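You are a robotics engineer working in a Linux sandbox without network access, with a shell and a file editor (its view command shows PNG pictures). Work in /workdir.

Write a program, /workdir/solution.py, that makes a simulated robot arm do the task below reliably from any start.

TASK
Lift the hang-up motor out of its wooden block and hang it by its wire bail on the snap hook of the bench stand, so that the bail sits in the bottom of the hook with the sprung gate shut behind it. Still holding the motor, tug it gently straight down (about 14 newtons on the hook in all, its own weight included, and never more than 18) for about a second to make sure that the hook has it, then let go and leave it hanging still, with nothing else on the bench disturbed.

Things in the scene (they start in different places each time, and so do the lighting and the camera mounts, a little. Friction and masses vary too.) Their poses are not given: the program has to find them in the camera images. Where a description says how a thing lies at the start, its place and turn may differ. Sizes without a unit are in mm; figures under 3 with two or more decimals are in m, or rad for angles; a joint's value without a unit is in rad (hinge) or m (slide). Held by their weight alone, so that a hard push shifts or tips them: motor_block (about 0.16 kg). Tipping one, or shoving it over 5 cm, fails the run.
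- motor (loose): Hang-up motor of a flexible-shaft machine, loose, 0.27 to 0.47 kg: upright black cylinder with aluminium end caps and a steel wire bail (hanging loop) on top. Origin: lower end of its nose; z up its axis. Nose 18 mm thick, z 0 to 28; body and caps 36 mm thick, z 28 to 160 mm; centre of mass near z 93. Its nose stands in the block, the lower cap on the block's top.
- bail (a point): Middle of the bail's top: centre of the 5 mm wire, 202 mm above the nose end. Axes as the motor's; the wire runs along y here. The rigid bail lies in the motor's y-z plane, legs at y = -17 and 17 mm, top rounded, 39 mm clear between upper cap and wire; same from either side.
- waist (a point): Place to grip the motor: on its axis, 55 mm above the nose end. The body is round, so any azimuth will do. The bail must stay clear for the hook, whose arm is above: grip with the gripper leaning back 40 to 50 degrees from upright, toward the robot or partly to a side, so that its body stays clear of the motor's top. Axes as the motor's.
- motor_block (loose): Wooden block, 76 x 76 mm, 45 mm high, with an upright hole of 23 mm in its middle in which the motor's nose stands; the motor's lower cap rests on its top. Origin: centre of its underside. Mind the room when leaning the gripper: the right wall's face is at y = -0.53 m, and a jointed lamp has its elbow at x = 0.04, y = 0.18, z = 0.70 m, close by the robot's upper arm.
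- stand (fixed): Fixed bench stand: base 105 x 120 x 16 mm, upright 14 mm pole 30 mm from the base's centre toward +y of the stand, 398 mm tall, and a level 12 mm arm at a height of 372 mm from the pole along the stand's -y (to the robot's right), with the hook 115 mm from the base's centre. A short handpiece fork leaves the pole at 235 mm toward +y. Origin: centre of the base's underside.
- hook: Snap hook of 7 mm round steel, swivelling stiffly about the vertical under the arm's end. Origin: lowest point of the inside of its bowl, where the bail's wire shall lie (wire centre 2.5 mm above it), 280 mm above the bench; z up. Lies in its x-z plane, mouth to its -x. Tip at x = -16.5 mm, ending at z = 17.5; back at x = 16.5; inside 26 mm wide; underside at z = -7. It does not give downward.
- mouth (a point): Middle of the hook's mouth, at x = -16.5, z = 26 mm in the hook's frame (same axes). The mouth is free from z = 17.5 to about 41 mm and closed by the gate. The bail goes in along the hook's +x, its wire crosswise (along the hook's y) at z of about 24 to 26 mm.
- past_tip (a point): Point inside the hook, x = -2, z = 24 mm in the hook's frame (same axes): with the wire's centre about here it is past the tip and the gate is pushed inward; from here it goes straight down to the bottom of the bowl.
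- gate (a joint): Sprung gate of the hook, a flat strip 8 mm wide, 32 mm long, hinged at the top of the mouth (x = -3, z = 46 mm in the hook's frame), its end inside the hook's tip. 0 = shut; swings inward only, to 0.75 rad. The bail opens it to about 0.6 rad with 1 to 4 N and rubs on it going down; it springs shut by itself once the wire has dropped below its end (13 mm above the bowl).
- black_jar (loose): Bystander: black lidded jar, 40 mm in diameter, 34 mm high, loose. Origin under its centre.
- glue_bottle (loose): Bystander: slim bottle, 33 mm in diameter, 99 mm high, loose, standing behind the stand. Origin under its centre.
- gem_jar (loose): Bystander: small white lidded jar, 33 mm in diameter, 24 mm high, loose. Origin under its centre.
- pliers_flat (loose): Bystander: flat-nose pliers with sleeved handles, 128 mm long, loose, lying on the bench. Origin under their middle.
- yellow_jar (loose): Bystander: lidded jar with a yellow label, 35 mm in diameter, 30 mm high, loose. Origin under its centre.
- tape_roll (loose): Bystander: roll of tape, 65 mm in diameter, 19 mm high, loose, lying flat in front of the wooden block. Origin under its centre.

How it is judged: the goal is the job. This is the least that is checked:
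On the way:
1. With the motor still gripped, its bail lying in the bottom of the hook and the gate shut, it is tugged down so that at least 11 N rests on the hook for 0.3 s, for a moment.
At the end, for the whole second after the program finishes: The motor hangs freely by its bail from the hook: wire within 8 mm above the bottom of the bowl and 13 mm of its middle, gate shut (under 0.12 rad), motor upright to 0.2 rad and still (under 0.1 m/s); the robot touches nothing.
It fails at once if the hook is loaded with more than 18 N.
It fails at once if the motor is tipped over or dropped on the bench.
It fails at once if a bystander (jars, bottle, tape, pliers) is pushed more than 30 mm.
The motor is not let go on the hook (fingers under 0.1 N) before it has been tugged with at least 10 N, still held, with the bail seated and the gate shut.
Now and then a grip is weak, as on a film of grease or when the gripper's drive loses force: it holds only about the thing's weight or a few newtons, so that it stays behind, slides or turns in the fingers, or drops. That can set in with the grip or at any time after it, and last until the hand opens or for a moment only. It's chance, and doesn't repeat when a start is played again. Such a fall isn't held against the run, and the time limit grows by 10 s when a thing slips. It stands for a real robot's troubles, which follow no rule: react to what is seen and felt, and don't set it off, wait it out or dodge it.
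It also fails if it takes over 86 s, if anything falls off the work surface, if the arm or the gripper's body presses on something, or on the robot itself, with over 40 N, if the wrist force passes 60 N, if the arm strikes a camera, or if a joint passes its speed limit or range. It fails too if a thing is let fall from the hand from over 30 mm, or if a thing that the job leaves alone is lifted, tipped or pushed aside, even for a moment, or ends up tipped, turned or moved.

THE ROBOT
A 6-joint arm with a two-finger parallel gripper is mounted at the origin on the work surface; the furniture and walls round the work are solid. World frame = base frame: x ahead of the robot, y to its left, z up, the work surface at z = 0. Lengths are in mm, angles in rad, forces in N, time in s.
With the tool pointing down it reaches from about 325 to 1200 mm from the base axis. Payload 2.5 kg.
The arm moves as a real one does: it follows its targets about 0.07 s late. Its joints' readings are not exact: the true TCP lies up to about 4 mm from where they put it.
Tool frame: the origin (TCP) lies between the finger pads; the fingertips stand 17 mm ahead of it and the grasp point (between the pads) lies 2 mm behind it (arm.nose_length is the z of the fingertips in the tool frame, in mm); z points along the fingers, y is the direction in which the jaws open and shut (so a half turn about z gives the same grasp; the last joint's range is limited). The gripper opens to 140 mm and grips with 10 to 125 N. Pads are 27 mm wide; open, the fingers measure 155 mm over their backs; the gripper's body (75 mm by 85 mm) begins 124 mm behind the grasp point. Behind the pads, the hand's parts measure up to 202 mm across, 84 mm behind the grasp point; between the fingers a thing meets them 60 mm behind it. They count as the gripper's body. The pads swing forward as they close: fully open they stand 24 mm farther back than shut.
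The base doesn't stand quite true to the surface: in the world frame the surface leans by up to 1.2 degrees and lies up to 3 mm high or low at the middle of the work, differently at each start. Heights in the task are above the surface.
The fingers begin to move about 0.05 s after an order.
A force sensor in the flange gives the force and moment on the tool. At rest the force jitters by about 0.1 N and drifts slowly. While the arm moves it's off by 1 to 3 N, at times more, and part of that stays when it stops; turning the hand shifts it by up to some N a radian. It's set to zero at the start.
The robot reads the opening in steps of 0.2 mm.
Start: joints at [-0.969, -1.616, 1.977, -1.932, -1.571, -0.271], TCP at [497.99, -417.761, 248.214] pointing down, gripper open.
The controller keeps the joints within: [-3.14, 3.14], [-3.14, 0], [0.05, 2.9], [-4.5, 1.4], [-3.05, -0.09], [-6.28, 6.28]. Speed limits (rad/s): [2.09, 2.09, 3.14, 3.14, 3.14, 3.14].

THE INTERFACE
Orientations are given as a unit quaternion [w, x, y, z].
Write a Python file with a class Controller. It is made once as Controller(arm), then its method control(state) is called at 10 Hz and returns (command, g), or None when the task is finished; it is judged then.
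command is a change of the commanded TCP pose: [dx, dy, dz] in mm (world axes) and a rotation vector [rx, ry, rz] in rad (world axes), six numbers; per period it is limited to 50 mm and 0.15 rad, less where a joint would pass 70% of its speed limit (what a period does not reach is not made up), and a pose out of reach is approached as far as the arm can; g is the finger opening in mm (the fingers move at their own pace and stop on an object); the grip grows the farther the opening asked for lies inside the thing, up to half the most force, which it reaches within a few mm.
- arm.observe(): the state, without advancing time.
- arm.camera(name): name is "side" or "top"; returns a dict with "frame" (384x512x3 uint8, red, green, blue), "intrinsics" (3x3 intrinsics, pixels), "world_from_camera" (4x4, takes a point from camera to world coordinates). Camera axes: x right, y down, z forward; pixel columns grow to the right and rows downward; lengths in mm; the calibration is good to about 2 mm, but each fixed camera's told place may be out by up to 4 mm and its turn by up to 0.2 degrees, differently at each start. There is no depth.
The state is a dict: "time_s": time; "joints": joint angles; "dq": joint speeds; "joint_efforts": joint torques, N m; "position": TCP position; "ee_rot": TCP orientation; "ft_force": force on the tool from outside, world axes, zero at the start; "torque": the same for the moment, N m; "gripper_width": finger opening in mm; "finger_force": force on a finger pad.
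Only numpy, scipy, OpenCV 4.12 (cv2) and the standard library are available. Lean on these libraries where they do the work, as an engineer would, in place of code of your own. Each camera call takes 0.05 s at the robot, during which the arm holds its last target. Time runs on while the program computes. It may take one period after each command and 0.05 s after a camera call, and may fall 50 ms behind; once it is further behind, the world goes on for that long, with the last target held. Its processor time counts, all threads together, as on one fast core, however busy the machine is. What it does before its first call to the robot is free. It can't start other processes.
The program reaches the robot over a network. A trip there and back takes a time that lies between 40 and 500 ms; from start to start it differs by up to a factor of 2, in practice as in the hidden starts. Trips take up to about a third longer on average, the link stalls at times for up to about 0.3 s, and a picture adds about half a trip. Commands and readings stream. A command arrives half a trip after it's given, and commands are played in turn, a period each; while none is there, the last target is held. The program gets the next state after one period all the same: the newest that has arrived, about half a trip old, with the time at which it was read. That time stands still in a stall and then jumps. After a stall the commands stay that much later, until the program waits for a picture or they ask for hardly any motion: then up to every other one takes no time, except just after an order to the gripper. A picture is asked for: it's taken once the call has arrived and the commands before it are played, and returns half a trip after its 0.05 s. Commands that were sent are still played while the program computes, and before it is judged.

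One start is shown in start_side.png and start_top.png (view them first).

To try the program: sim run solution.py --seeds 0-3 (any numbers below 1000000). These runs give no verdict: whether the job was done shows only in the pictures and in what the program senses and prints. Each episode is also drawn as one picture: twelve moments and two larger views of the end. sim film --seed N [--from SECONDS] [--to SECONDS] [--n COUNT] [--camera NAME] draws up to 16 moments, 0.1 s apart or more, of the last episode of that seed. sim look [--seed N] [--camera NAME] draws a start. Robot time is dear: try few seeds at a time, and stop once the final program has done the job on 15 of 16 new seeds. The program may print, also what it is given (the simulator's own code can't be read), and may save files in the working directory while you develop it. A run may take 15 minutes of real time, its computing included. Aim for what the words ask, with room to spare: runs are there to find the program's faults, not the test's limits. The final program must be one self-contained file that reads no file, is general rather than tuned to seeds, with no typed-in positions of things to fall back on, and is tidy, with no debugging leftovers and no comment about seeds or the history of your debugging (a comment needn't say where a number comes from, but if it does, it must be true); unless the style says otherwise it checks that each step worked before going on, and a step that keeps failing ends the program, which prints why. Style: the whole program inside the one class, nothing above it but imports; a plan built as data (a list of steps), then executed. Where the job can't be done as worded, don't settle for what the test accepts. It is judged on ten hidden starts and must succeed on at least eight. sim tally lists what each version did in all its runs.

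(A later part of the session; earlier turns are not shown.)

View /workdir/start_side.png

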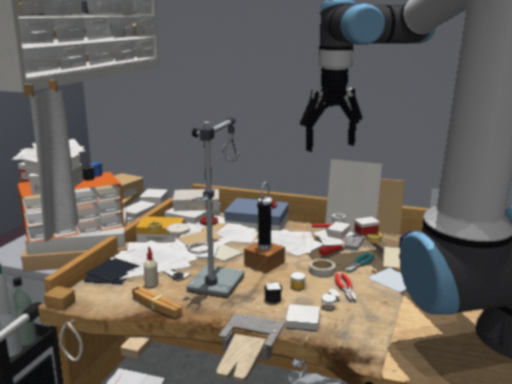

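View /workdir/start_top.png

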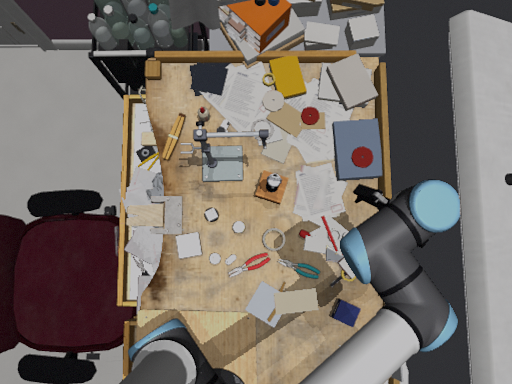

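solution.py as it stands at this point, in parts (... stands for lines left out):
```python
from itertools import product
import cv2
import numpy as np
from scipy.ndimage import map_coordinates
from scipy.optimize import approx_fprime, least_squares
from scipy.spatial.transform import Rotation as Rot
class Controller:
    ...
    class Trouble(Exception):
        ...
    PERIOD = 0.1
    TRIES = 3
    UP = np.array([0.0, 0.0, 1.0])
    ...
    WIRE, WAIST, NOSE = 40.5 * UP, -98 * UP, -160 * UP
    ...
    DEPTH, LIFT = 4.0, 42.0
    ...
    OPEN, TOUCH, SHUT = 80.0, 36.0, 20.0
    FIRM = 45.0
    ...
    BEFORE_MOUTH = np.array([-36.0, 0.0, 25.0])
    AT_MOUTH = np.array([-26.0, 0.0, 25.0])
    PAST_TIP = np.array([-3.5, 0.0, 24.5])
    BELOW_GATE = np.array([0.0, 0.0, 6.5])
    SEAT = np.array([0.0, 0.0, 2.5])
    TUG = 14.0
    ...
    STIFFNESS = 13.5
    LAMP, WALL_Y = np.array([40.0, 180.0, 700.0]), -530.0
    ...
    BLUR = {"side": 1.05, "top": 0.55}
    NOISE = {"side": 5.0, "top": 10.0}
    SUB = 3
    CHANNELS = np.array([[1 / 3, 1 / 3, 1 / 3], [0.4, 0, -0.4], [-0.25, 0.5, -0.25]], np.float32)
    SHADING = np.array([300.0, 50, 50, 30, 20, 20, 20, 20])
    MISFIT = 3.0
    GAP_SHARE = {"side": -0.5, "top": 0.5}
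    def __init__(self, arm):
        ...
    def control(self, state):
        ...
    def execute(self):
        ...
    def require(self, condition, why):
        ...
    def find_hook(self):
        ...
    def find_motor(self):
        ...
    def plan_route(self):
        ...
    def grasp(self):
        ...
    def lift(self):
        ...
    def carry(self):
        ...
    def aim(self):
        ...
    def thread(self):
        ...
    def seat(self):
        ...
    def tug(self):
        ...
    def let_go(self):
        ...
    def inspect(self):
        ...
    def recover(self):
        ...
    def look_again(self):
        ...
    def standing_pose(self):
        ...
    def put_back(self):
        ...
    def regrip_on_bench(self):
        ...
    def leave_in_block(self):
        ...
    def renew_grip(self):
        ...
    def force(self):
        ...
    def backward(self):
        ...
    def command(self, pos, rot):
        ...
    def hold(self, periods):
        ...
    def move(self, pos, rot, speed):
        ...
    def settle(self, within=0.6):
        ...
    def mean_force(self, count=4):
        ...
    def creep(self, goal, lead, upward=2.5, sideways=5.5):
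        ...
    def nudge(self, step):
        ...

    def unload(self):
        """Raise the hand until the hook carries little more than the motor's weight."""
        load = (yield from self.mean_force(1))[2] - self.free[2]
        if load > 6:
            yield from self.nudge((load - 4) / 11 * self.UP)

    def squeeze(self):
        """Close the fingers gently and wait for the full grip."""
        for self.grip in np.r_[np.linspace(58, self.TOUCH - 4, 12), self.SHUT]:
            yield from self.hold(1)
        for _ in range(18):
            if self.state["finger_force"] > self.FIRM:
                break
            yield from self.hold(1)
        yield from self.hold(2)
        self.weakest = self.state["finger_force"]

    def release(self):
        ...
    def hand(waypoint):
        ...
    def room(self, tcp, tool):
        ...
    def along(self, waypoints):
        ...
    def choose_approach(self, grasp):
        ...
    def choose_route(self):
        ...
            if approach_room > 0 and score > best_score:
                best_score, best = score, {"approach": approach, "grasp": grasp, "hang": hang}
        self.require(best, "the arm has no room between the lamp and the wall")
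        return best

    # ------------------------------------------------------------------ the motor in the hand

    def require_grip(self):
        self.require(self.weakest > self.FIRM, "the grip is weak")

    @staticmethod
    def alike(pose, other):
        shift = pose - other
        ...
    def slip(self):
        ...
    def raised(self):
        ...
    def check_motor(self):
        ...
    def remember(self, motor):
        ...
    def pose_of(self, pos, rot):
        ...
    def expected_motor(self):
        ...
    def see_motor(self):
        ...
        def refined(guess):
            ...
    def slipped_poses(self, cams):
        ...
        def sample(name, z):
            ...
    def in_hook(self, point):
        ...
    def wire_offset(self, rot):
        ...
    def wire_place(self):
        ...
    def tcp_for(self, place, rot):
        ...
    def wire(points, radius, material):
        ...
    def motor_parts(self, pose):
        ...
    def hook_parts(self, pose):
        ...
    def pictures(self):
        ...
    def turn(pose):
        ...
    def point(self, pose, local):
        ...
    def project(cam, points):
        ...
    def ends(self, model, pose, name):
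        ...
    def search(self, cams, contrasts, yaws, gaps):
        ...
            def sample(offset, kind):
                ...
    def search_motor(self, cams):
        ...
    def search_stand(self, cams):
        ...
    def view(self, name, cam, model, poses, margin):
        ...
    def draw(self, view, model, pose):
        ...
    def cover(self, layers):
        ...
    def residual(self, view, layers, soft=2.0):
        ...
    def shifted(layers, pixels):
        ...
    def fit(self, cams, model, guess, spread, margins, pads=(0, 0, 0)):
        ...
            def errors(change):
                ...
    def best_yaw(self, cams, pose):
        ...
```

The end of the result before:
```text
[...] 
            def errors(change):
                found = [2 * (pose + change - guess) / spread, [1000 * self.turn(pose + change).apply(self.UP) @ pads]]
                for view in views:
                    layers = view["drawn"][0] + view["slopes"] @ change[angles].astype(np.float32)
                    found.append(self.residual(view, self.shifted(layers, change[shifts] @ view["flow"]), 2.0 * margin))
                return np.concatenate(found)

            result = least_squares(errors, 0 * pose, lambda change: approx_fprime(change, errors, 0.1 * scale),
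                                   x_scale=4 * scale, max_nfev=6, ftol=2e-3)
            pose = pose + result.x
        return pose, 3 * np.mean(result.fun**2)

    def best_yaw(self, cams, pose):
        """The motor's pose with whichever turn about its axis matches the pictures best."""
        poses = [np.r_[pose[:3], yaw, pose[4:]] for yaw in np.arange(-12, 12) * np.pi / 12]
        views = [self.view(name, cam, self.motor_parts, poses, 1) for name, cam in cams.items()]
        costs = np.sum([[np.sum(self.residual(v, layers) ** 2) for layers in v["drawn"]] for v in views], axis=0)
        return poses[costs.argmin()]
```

```bash
cd /workdir && sim run solution.py --seeds 104-109 2>&1 | tail -60
```

```text
seed 104: ran (44.54 s, 4.43 s of it while the program computed)
  peaks (forces smoothed over 0.04 s; joint_speed as a share of its limit): {'wrist_N': 9.87, 'joint_speed': 0.31}
  printed:
    Tugged with 13.3 N on the hook.
    The motor hangs still on the hook.
seed 105: ran (45.07 s, 4.3 s of it while the program computed)
  peaks (forces smoothed over 0.04 s; joint_speed as a share of its limit): {'wrist_N': 9.59, 'joint_speed': 0.31}
  printed:
    Tugged with 13.0 N on the hook.
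    The motor hangs still on the hook.
seed 106: ran (48.13 s, 8.59 s of it while the program computed)
  peaks (forces smoothed over 0.04 s; joint_speed as a share of its limit): {'wrist_N': 10.51, 'joint_speed': 0.32}
  printed:
    Tugged with 13.5 N on the hook.
    The motor hangs still on the hook.
seed 107: ran (51.68 s, 3.63 s of it while the program computed)
  peaks (forces smoothed over 0.04 s; joint_speed as a share of its limit): {'wrist_N': 10.43, 'joint_speed': 0.36}
  printed:
    Tugged with 13.3 N on the hook.
    The motor hangs still on the hook.
seed 108: ran (60.13 s, 4.85 s of it while the program computed)
  peaks (forces smoothed over 0.04 s; joint_speed as a share of its limit): {'wrist_N': 10.9, 'joint_speed': 0.36}
  printed:
    8.1 s, grasp: the grip is weak.
    16.3 s, grasp: the grip is weak.
    Tugged with 13.6 N on the hook.
    The motor hangs still on the hook.
seed 109: ran (48.46 s, 8.37 s of it while the program computed)
  peaks (forces smoothed over 0.04 s; joint_speed as a share of its limit): {'wrist_N': 11.22, 'joint_speed': 0.34}
  printed:
    Tugged with 13.8 N on the hook.
    The motor hangs still on the hook.
seed 104 drawn, picture: /workdir/pics/film_62_104.png
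seed 105 drawn, picture: /workdir/pics/film_62_105.png
seed 106 drawn, picture: /workdir/pics/film_62_106.png
seed 107 drawn, picture: /workdir/pics/film_62_107.png
seed 108 drawn, picture: /workdir/pics/film_62_108.png
seed 109 drawn, picture: /workdir/pics/film_62_109.png
6 run
```

```bash
cd /workdir && sim run solution.py --seeds 110-115 2>&1 | tail -60
```

View /workdir/pics/film_62_108.png

```text
seed 110: ran (45.25 s, 5.97 s of it while the program computed)
  peaks (forces smoothed over 0.04 s; joint_speed as a share of its limit): {'wrist_N': 9.86, 'joint_speed': 0.32}
  printed:
    Tugged with 14.0 N on the hook.
    The motor hangs still on the hook.
seed 111: ran (50.8 s, 4.97 s of it while the program computed)
  peaks (forces smoothed over 0.04 s; joint_speed as a share of its limit): {'wrist_N': 10.21, 'joint_speed': 0.33}
  printed:
    Tugged with 13.6 N on the hook.
    The motor hangs still on the hook.
seed 112: ran (52.22 s, 9.72 s of it while the program computed)
  peaks (forces smoothed over 0.04 s; joint_speed as a share of its limit): {'wrist_N': 10.12, 'joint_speed': 0.34}
  printed:
    Tugged with 13.2 N on the hook.
    The motor hangs still on the hook.
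seed 113: ran (52.62 s, 4.73 s of it while the program computed)
  peaks (forces smoothed over 0.04 s; joint_speed as a share of its limit): {'wrist_N': 9.49, 'joint_speed': 0.32}
  printed:
    Tugged with 13.4 N on the hook.
    The motor hangs still on the hook.
seed 114: ran (47.98 s, 5.65 s of it while the program computed)
  peaks (forces smoothed over 0.04 s; joint_speed as a share of its limit): {'wrist_N': 10.55, 'joint_speed': 0.31}
  printed:
    Tugged with 13.2 N on the hook.
    The motor hangs still on the hook.
seed 115: ran (43.46 s, 4.98 s of it while the program computed)
  peaks (forces smoothed over 0.04 s; joint_speed as a share of its limit): {'wrist_N': 9.03, 'joint_speed': 0.32}
  printed:
    Tugged with 13.1 N on the hook.
    The motor hangs still on the hook.
seed 110 drawn, picture: /workdir/pics/film_68_110.png
seed 111 drawn, picture: /workdir/pics/film_68_111.png
seed 112 drawn, picture: /workdir/pics/film_68_112.png
seed 113 drawn, picture: /workdir/pics/film_68_113.png
seed 114 drawn, picture: /workdir/pics/film_68_114.png
seed 115 drawn, picture: /workdir/pics/film_68_115.png
6 run
```

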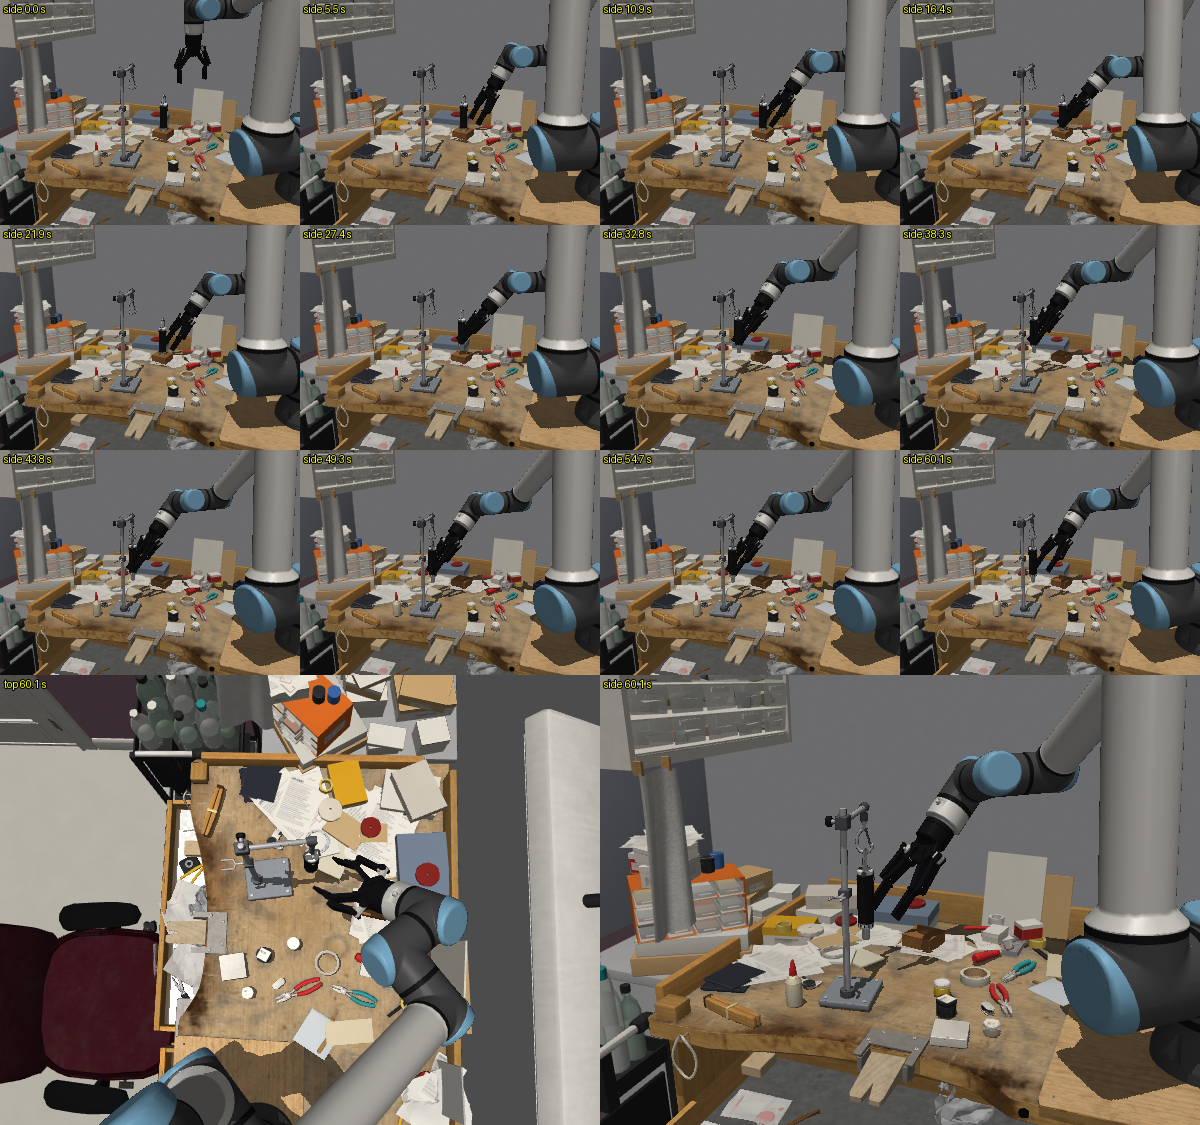

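```bash
cd /workdir && python3 -c "
import cv2,glob,numpy as np
t=[]
for s in range(100,116):
    im=cv2.imread(sorted(glob.glob(f'pics/film_*_{s}.png'))[-1])
    c=im[770:1030,780:1020]
    c=cv2.resize(c,None,fx=1.5,fy=1.5,interpolation=cv2.INTER_CUBIC)
    cv2.putText(c,str(s),(4,20),0,0.7,(0,255,255),2); t.append(c)
cv2.imwrite('ends.png',np.vstack([np.hstack(t[i:i+4]) for i in range(0,16,4)]))
"; sim tally | tail -40; sed -n 1,130p solution.py
```

View /workdir/ends.png

```text
versions 1-9: 24 runs
version 10, dev.py: 1 runs, on seeds 15; peak wrist force 16 N, highest fall 0 mm, largest shift of a thing to be left alone 27 mm
version 11, dev.py: 1 runs, on seeds 13; peak wrist force 12 N, highest fall 0 mm, largest shift of a thing to be left alone 0 mm
version 12, dev.py: 16 runs, on seeds 20-35; peak wrist force 12 N, highest fall 0 mm, largest shift of a thing to be left alone 3 mm
version 13, dev.py: 1 runs, on seeds 21; peak wrist force 0 N, highest fall 0 mm, largest shift of a thing to be left alone 0 mm
version 14, dev.py: 1 runs, on seeds 21; peak wrist force 11 N, highest fall 0 mm, largest shift of a thing to be left alone 0 mm
version 15, dev.py: 1 runs, on seeds 16; peak wrist force 6 N, highest fall 29 mm, largest shift of a thing to be left alone 44 mm
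version 16, dev.py: 1 runs, on seeds 17; peak wrist force 12 N, highest fall 0 mm, largest shift of a thing to be left alone 0 mm
version 17, dev.py: 1 runs, on seeds 15; peak wrist force 6 N, highest fall 15 mm, largest shift of a thing to be left alone 0 mm
version 18, dev.py: 1 runs, on seeds 16; peak wrist force 13 N, highest fall 0 mm, largest shift of a thing to be left alone 8 mm
version 19, dev.py: 1 runs, on seeds 15; peak wrist force 13 N, highest fall 0 mm, largest shift of a thing to be left alone 0 mm
version 20, dev.py: 3 runs, on seeds 16,25,34; peak wrist force 11 N, highest fall 0 mm, largest shift of a thing to be left alone 1 mm
version 21, solution.py as it stands: 16 runs, on seeds 100-115; peak wrist force 12 N, highest fall 0 mm, largest shift of a thing to be left alone 16 mm
from itertools import product

import cv2
import numpy as np
from scipy.ndimage import map_coordinates
from scipy.optimize import approx_fprime, least_squares
from scipy.spatial.transform import Rotation as Rot


class Controller:
    """Hangs the motor on the snap hook, tugs it and lets go. Units: mm, rad, N, s.

    The hook and the motor are located by fitting drawn models to both cameras. The bail is located
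    again right in front of the hook, so that errors of the cameras and of the arm cancel.
    Each step is a generator that yields one command per control period.
    """

    class Trouble(Exception):
        """A check failed."""

    PERIOD = 0.1
    TRIES = 3
    UP = np.array([0.0, 0.0, 1.0])

    # Points on the motor, from the middle of its upper cap's top. It is gripped
    # a little above the waist, which keeps the fingertips clear of the block.
    WIRE, WAIST, NOSE = 40.5 * UP, -98 * UP, -160 * UP
    # How far the TCP goes beyond the motor's axis, so that the pads lie fully on it; the lift out of the block.
    DEPTH, LIFT = 4.0, 42.0
    # Finger openings, and the finger force of a sound grip.
    OPEN, TOUCH, SHUT = 80.0, 36.0, 20.0
    FIRM = 45.0
    # Places of the bail's wire in the hook's frame, and the load that the tug puts on the hook.
    BEFORE_MOUTH = np.array([-36.0, 0.0, 25.0])
    AT_MOUTH = np.array([-26.0, 0.0, 25.0])
    PAST_TIP = np.array([-3.5, 0.0, 24.5])
    BELOW_GATE = np.array([0.0, 0.0, 6.5])
    SEAT = np.array([0.0, 0.0, 2.5])
    TUG = 14.0
    # N/mm, a little more than arm and grip have, so that a tug comes up to its load from below.
    STIFFNESS = 13.5
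    LAMP, WALL_Y = np.array([40.0, 180.0, 700.0]), -530.0

    # Pictures: blur (px) and noise (grey levels) per camera, rays per pixel side, brightness and two
    # colour differences from RGB, expected sizes of the shading terms, largest misfit of a true match.
    BLUR = {"side": 1.05, "top": 0.55}
    NOISE = {"side": 5.0, "top": 10.0}
    SUB = 3
    CHANNELS = np.array([[1 / 3, 1 / 3, 1 / 3], [0.4, 0, -0.4], [-0.25, 0.5, -0.25]], np.float32)
    SHADING = np.array([300.0, 50, 50, 30, 20, 20, 20, 20])
    MISFIT = 3.0
    GAP_SHARE = {"side": -0.5, "top": 0.5}

    def __init__(self, arm):
        self.arm = arm
        self.state = arm.observe()
        # What has been commanded so far.
        self.pos = np.array(self.state["position"], float)
        self.rot = Rot.from_quat(self.state["ee_rot"], scalar_first=True)
        self.grip = self.OPEN
        self.hook = self.motor = None   # poses, as the cameras see them
        self.route = None               # the hand's waypoints
        self.held = None                # the motor's position and rotation in the hand
        self.picked = None              # the hand's pose when it gripped, and `held` as it was then
        self.free = None                # the force reading with the motor touching nothing
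        self.weakest = 0.0              # the least finger force since gripping
        # Name, step, and the repair if its check fails. A repair returns the step to go on with.
        self.plan = [
            ("find hook", self.find_hook, None),
            ("find motor", self.find_motor, None),
            ("plan route", self.plan_route, None),
            ("grasp", self.grasp, self.leave_in_block),
            ("lift", self.lift, self.recover),
            ("carry", self.carry, self.recover),
            ("aim", self.aim, self.recover),
            ("thread", self.thread, self.recover),
            ("seat", self.seat, self.recover),
            ("tug", self.tug, self.renew_grip),
            ("let go", self.let_go, None),
            ("inspect", self.inspect, None),
        ]
        self.run = self.execute()

    def control(self, state):
        self.state = state
        self.weakest = min(self.weakest, state["finger_force"])
        return next(self.run, None)

    def execute(self):
        names = [name for name, _, _ in self.plan]
        failures = dict.fromkeys(names, 0)
        index = 0
        while index < len(self.plan):
            name, step, repair = self.plan[index]
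            try:
                yield from step()
                index += 1
            except self.Trouble as trouble:
                print(f"{self.state['time_s']:.1f} s, {name}: {trouble}.")
                failures[name] += 1
                try:
                    self.require(failures[name] < self.TRIES, f"'{name}' keeps failing")
                    if repair:
                        index = names.index((yield from repair()))
                except self.Trouble as reason:
                    print(f"Giving up: {reason}.")
                    return
        print("The motor hangs still on the hook.")

    def require(self, condition, why):
        if not condition:
            raise self.Trouble(why)

    # ------------------------------------------------------------------ steps

    def find_hook(self):
        yield from self.hold(1)
        cams = self.pictures()
        x, y, yaw, gap = self.search_stand(cams)
        self.hook, misfit = self.fit(cams, self.hook_parts, [x, y, 280, yaw, 0, 0, gap, yaw],
                                     [15, 15, 10, 0.4, 0.01, 0.01, 8, 0.1], (3, 2, 1, 1))
        self.require(misfit < self.MISFIT and abs(self.hook[2] - 280) < 18, "the hook is not to be seen")

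    def find_motor(self):
        yield from self.hold(1)
        cams = self.pictures()
        x, y, _, _ = self.search_motor(cams)
        spread = [15, 15, 10, 0.5, 0.02, 0.02, 4]
        pose = [x, y, self.hook[2] - 103, 0, 0, 0, self.hook[6]]
        pose, _ = self.fit(cams, self.motor_parts, pose, spread, (3, 2))
```

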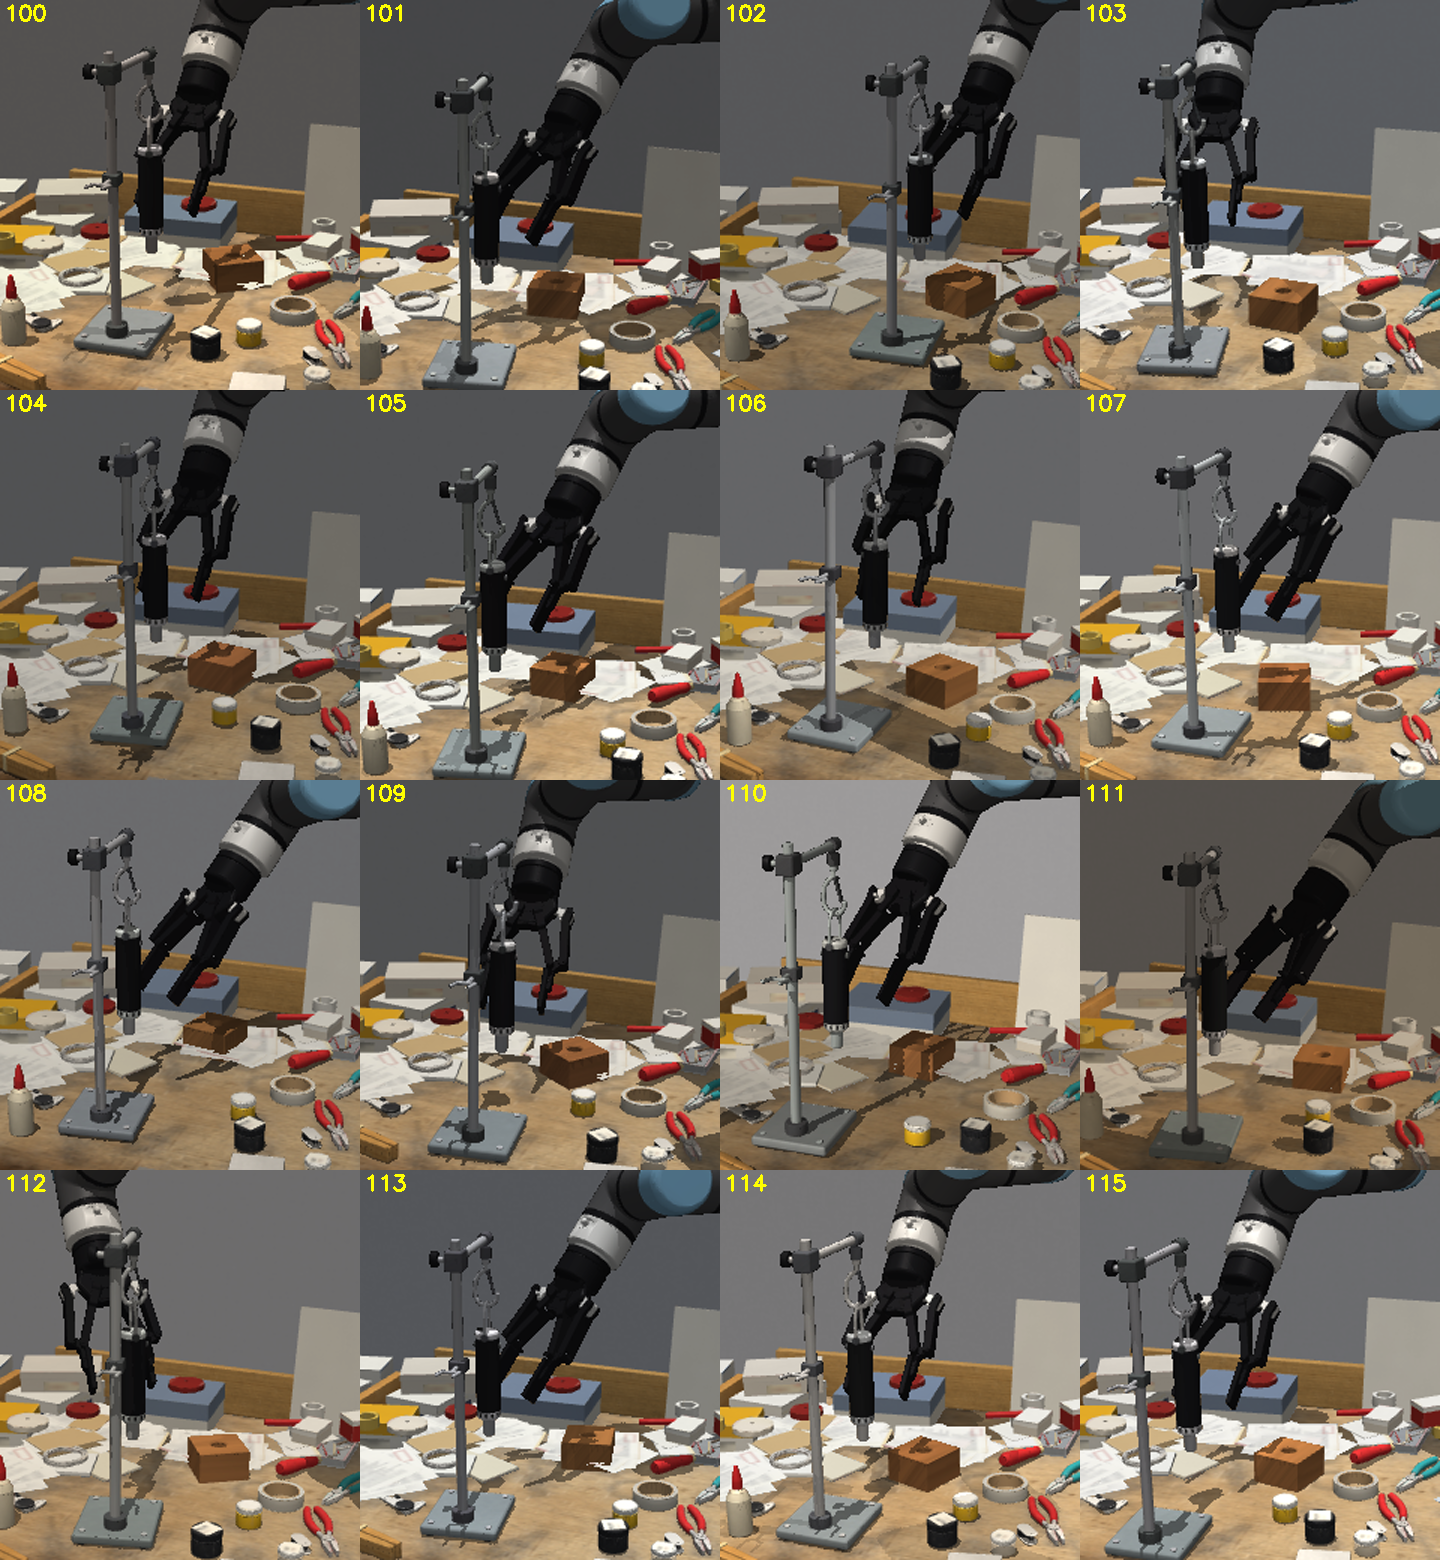

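```bash
cd /workdir && python3 -c "
import cv2,glob,numpy as np
t=[]
for s in range(100,116):
    im=cv2.imread(sorted(glob.glob(f'pics/film_*_{s}.png'))[-1])
    a=im[0:225,0:300]; b=im[450:675,900:1200]
    p=[cv2.resize(x[110:190,130:220],None,fx=2.8,fy=2.8,interpolation=cv2.INTER_CUBIC) for x in (a,b,np.clip(cv2.absdiff(a,b).astype(int)*3,0,255).astype(np.uint8))]
    c=np.hstack(p)
    cv2.putText(c,str(s),(4,20),0,0.7,(0,255,255),2); t.append(c)
cv2.imwrite('ends.png',np.vstack([np.hstack(t[i:i+2]) for i in range(0,16,2)]))
"; sed -n 130,330p solution.py; sim tally --help
```

View /workdir/ends.png

```text
        pose, _ = self.fit(cams, self.motor_parts, pose, spread, (3, 2))
        self.motor, misfit = self.fit(cams, self.motor_parts, self.best_yaw(cams, pose), spread, (2, 1))
        self.require(misfit < self.MISFIT and abs(self.motor[2] - self.hook[2] + 103) < 12,
                     "the motor is not to be seen standing in its block")

    def plan_route(self):
        self.route = self.choose_route()
        yield from self.hold(1)

    def grasp(self):
        for waypoint in self.route["approach"]:
            yield from self.move(*self.hand(waypoint), 160)
        yield from self.move(*self.hand(self.route["grasp"]), 70)
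        yield from self.settle()
        self.remember(self.motor)
        self.picked = self.pos, self.rot, self.held
        yield from self.squeeze()
        self.require_grip()

    def lift(self):
        for command in self.move(self.pos + self.LIFT * self.UP, self.rot, 25):
            yield command
            self.require_grip()
        yield from self.check_motor()
        self.picked = *self.picked[:2], self.held

    def carry(self):
        rot = self.hand(self.route["hang"])[1]
        goal = self.tcp_for(self.BEFORE_MOUTH, rot)
        for pos, speed in ((np.r_[goal[:2], self.pos[2]], 100), (goal, 50)):
            for command in self.move(pos, rot, speed):
                yield command
                self.require_grip()

    def aim(self):
        yield from self.check_motor()
        yield from self.move(self.tcp_for(self.AT_MOUTH, self.rot), self.rot, 15)
        yield from self.settle()
        self.free = yield from self.mean_force()
        self.require_grip()

    def thread(self):
        for _ in range(self.TRIES):
            goal = self.tcp_for(self.PAST_TIP, self.rot)
            for command in self.creep(goal, 1.4, upward=3.5):
                yield command
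                self.require_grip()
            self.require(np.linalg.norm(self.pos - goal) < 3, "the bail does not pass the gate")
            # The gate's push can turn the motor between the pads and leave the wire behind.
            yield from self.settle(1.2)
            seen = self.see_motor()
            wire = self.in_hook(self.point(seen, self.WIRE))
            if wire[0] > self.PAST_TIP[0] - 4:
                return
            self.require(wire[2] > 21, "the bail lies on the tip of the hook")
            self.remember(seen)
        raise self.Trouble("the bail stays in front of the gate")

    def seat(self):
        if self.wire_place()[2] > self.BELOW_GATE[2]:
            yield from self.creep(self.tcp_for(self.BELOW_GATE, self.rot), 1.0, upward=3.0)
        yield from self.settle()
        # The sensor's zero wanders, but a large change means that the wire already touches.
        self.free = self.free + np.clip((yield from self.mean_force()) - self.free, -1.2, 1.2)
        for _ in range(self.TRIES):
            yield from self.creep(self.tcp_for(self.SEAT - 7 * self.UP, self.rot), 0.7)
            yield from self.settle(1.2)
            if (yield from self.mean_force(2))[2] - self.free[2] > 1.5:
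                break
        else:
            raise self.Trouble("the hook does not take the motor's weight")
        self.require(self.wire_place()[2] < self.SEAT[2] + 4, "the bail stops above the bottom of the hook")

    def tug(self):
        for _ in range(10):
            load = (yield from self.mean_force(3)) - self.free
            if load[2] > self.TUG - 1:
                load = (yield from self.mean_force(2)) - self.free
                if load[2] > self.TUG - 2:
                    print(f"Tugged with {load[2]:.1f} N on the hook.")
                    return
            give_way = np.clip(load[:2] / self.STIFFNESS, -0.3, 0.3)
            yield from self.nudge(np.r_[give_way, (load[2] - self.TUG - 0.3) / self.STIFFNESS])
        raise self.Trouble(f"the fingers slide on the motor at a load of {load[2]:.1f} N")

    def let_go(self):
        yield from self.unload()
        yield from self.release()
        yield from self.move(self.pos + 55 * self.backward(), self.rot, 60)
        yield from self.settle()

    def inspect(self):
        hanging = np.r_[self.point(self.hook, self.SEAT - self.WIRE), self.expected_motor()[3], self.hook[4:7]]
        noses = []
        for _ in range(2):
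            yield from self.hold(2)
            pose, misfit = self.fit(self.pictures(), self.motor_parts, hanging,
                                    [6, 6, 8, 0.2, 0.02, 0.02, 0.3], (3, 1))
            wire = self.in_hook(self.point(pose, self.WIRE))
            self.require(misfit < self.MISFIT and np.linalg.norm(wire[:2]) < 10 and abs(wire[2] - self.SEAT[2]) < 5,
                         "the motor is not to be seen in the bottom of the hook")
            noses.append(self.point(pose, self.NOSE))
        self.require(np.linalg.norm(noses[1] - noses[0]) < 6, "the motor still swings")

    # ------------------------------------------------------------------ repairs

    def recover(self):
        """See where the motor has got to after a slip or a collision, and go on from there."""
        moved = yield from self.look_again()
        firm, wire = self.state["finger_force"] > self.FIRM, self.wire_place()
        if wire[0] > self.BEFORE_MOUTH[0] + 4 and abs(wire[1]) < 25 and wire[2] > -12:
            if wire[0] > -11 and wire[2] < 21:
                return "seat"
            if wire[0] > -18 and wire[2] < self.AT_MOUTH[2] - 2 and not firm:
                # A motor that is barely held would fall if it were drawn back over the tip.
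                yield from self.creep(self.tcp_for(self.PAST_TIP, self.rot), 1.4, upward=6.0)
                return "seat"
            self.free = yield from self.mean_force()
            height = self.AT_MOUTH[2] if wire[2] > 17 else wire[2]
            for x in (wire[0], self.BEFORE_MOUTH[0]):
                yield from self.creep(self.tcp_for([x, wire[1], height], self.rot), 2.0, upward=5.0, sideways=7.0)
            moved |= yield from self.look_again()
            self.require(self.wire_place()[0] < self.AT_MOUTH[0], "the bail is caught on the hook")
        # Behind the gate there is no way back, so a grip goes on only if it is firm
        # and any slip is explained by a loss of finger force that is now over.
        slid, turned = self.slip()
        explained = not moved or self.weakest < self.FIRM
        if firm and explained and slid < 20 and abs(turned) < 0.08 and self.raised() > self.LIFT - 6:
            self.weakest = self.state["finger_force"]
            return "carry"
        return (yield from self.put_back())

    def look_again(self):
        """Note how the motor sits in the hand now. Returns whether it has moved there."""
        yield from self.settle(2.0)
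        self.require(self.state["gripper_width"] > self.TOUCH - 8, "the motor has fallen out of the fingers")
        expected, seen = self.expected_motor(), self.see_motor()
        self.remember(seen)
        return not self.alike(seen, expected)

    def standing_pose(self):
        """A pose of the hand that stands the motor, as it is held now, where it was picked up."""
        pos, rot, (first_pos, first_rot) = self.picked
        slid, turned = self.slip()
        nose = first_pos + first_rot.apply(self.NOSE)
        hole = pos + rot.apply(nose)
        if abs(turned) < 0.08:
            nose = nose - slid * first_rot.apply(self.UP)
        else:
            nose = self.held[0] + self.held[1].apply(self.NOSE)
            rot = rot * Rot.from_rotvec([0, -turned, 0])
        for spin in (0, 0.2, -0.2, 0.4, -0.4, 0.6, -0.6, 0.8):
            spun = Rot.from_rotvec(spin * self.UP) * rot
            home = hole - spun.apply(nose)
            if self.room(np.array([home, home + self.LIFT * self.UP]), spun.apply([self.UP] * 2)) > 0:
                return home, spun
        raise self.Trouble("the arm has no room to put the motor back")

    def put_back(self):
        """Stand the motor in its block again, for a fresh grip."""
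        for _ in range(self.TRIES):
            if self.raised() < -8 and self.state["finger_force"] < self.FIRM:
                yield from self.regrip_on_bench()
            raised = self.raised()
            if -8 < raised < 24 and np.linalg.norm((self.pos - self.picked[0])[:2]) < 3:
                # The nose is in the hole.
                yield from self.move(self.pos - max(raised - 2, 0) * self.UP, self.rot, 25)
                yield from self.settle(2.0)
                return (yield from self.leave_in_block())
            home, rot = self.standing_pose()
            yield from self.move(self.pos + (self.LIFT - raised) * self.UP, self.rot, 50)
            yield from self.move(home + self.LIFT * self.UP, rot, 80)
            if not (yield from self.look_again()):
                break
        else:
            raise self.Trouble("the motor keeps sliding in the fingers")
        # Feel for the hole: at the expected place first, then on two rings round it.
        bearings = np.radians([0, 180, 60, 240, 120, 300])
        ring = [radius * np.array([np.cos(a), np.sin(a), 0]) for radius in (3, 6) for a in bearings]
        for offset in [np.zeros(3), *ring]:
            yield from self.move(home + offset + 33 * self.UP, rot, 20)
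            yield from self.settle()
            self.free = yield from self.mean_force(2)
            yield from self.creep(home + offset + 22 * self.UP, 2.0)
            yield from self.settle(2.5)
            if self.force()[2] - self.free[2] < 2:
                yield from self.move(home + offset + 10 * self.UP, rot, 25)
                yield from self.creep(home + offset + 2 * self.UP, 3.0)
                return (yield from self.leave_in_block())
            yield from self.move(np.r_[self.pos[:2], home[2] + 33], rot, 20)
        raise self.Trouble("the motor's nose does not find the block's hole")

    def regrip_on_bench(self):
        """The motor has slid down onto its nose: open and shut the fingers before it has time to topple."""
        for self.grip in (self.TOUCH + 6, self.TOUCH + 6, self.SHUT):
            yield from self.hold(1)
        yield from self.hold(12)
        yield from self.look_again()

    def leave_in_block(self):
        """Open the hand and draw it back far enough for the cameras to find the motor afresh."""
usage: sim tally [-h] [program]

positional arguments:
  program

options:
  -h, --help  show this help message and exit
```

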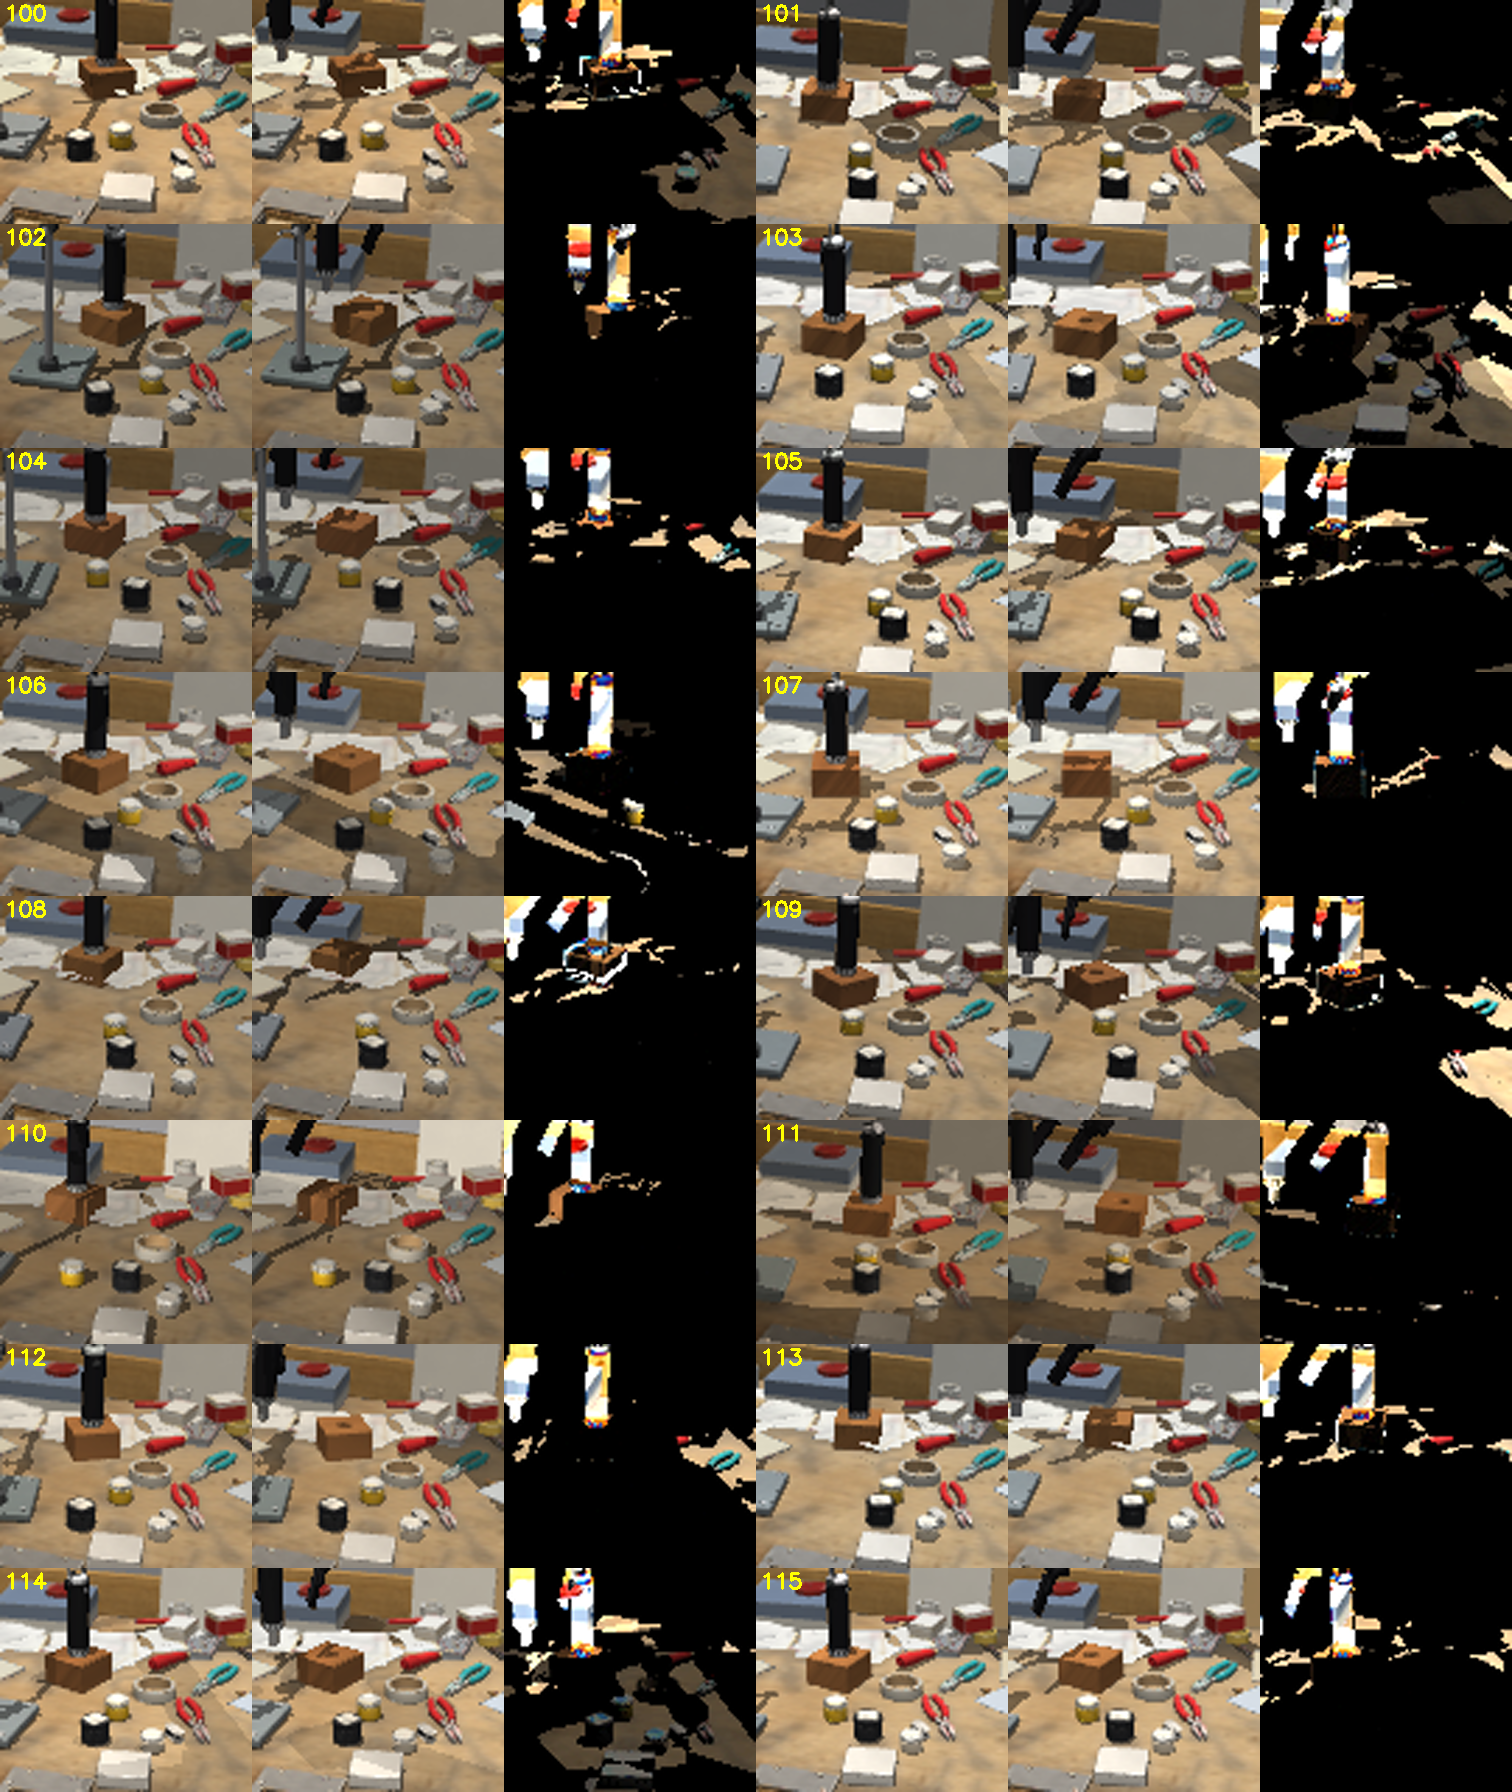

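```bash
cd /workdir && grep -n -A22 "def squeeze" solution.py; grep -n -A6 "def require_grip" solution.py; sed -n 329,362p solution.py; sim film --seed 108 --from 5.5 --to 17.5 --n 16 --camera top
```

```text
423:    def squeeze(self):
424-        """Close the fingers gently and wait for the full grip."""
425-        for self.grip in np.r_[np.linspace(58, self.TOUCH - 4, 12), self.SHUT]:
426-            yield from self.hold(1)
427-        for _ in range(18):
428-            if self.state["finger_force"] > self.FIRM:
429-                break
430-            yield from self.hold(1)
431-        yield from self.hold(2)
432-        self.weakest = self.state["finger_force"]
433-
434-    def release(self):
435-        """Open the fingers gently and wait until they are open."""
436-        for self.grip in np.r_[np.linspace(self.TOUCH - 4, 42, 10), np.linspace(46, self.OPEN, 6)]:
437-            yield from self.hold(1)
438-        for _ in range(20):
439-            if self.state["gripper_width"] > 60:
440-                return
441-            yield from self.hold(1)
442-        raise self.Trouble("the fingers do not open")
443-
444-    # ------------------------------------------------------------------ room for the arm
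445-
538:    def require_grip(self):
539-        self.require(self.weakest > self.FIRM, "the grip is weak")
540-
541-    @staticmethod
542-    def alike(pose, other):
543-        shift = pose - other
544-        return abs(shift[2]) < 4 and np.linalg.norm(shift[:2]) < 10 and np.linalg.norm(shift[4:6]) < 0.09
    def leave_in_block(self):
        """Open the hand and draw it back far enough for the cameras to find the motor afresh."""
        yield from self.release()
        for waypoint in (self.route["grasp"], self.route["approach"][-1]):
            yield from self.move(*self.hand(waypoint), 70)
        yield from self.settle()
        return "find motor"

    def renew_grip(self):
        """The shut gate keeps the bail in, so the grip has to be renewed with the motor on the hook."""
        yield from self.unload()
        print("Opening the hand on the hook for a fresh grip.")
        yield from self.release()
        yield from self.move(self.pos + 5 * self.UP, self.rot, 20)
        yield from self.squeeze()
        return "tug"

    # ------------------------------------------------------------------ motion

    def force(self):
        return np.array(self.state["ft_force"], float)

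    def backward(self):
        """The level direction from the fingertips toward the wrist."""
        way = -self.rot.apply(self.UP) * [1, 1, 0]
        return way / np.linalg.norm(way)

    def command(self, pos, rot):
        change = np.r_[pos - self.pos, (rot * self.rot.inv()).as_rotvec()]
        self.pos, self.rot = pos, rot
        return change, float(self.grip)

    def hold(self, periods):
        for _ in range(periods):
picture: /workdir/pics/part_5_108.png
```

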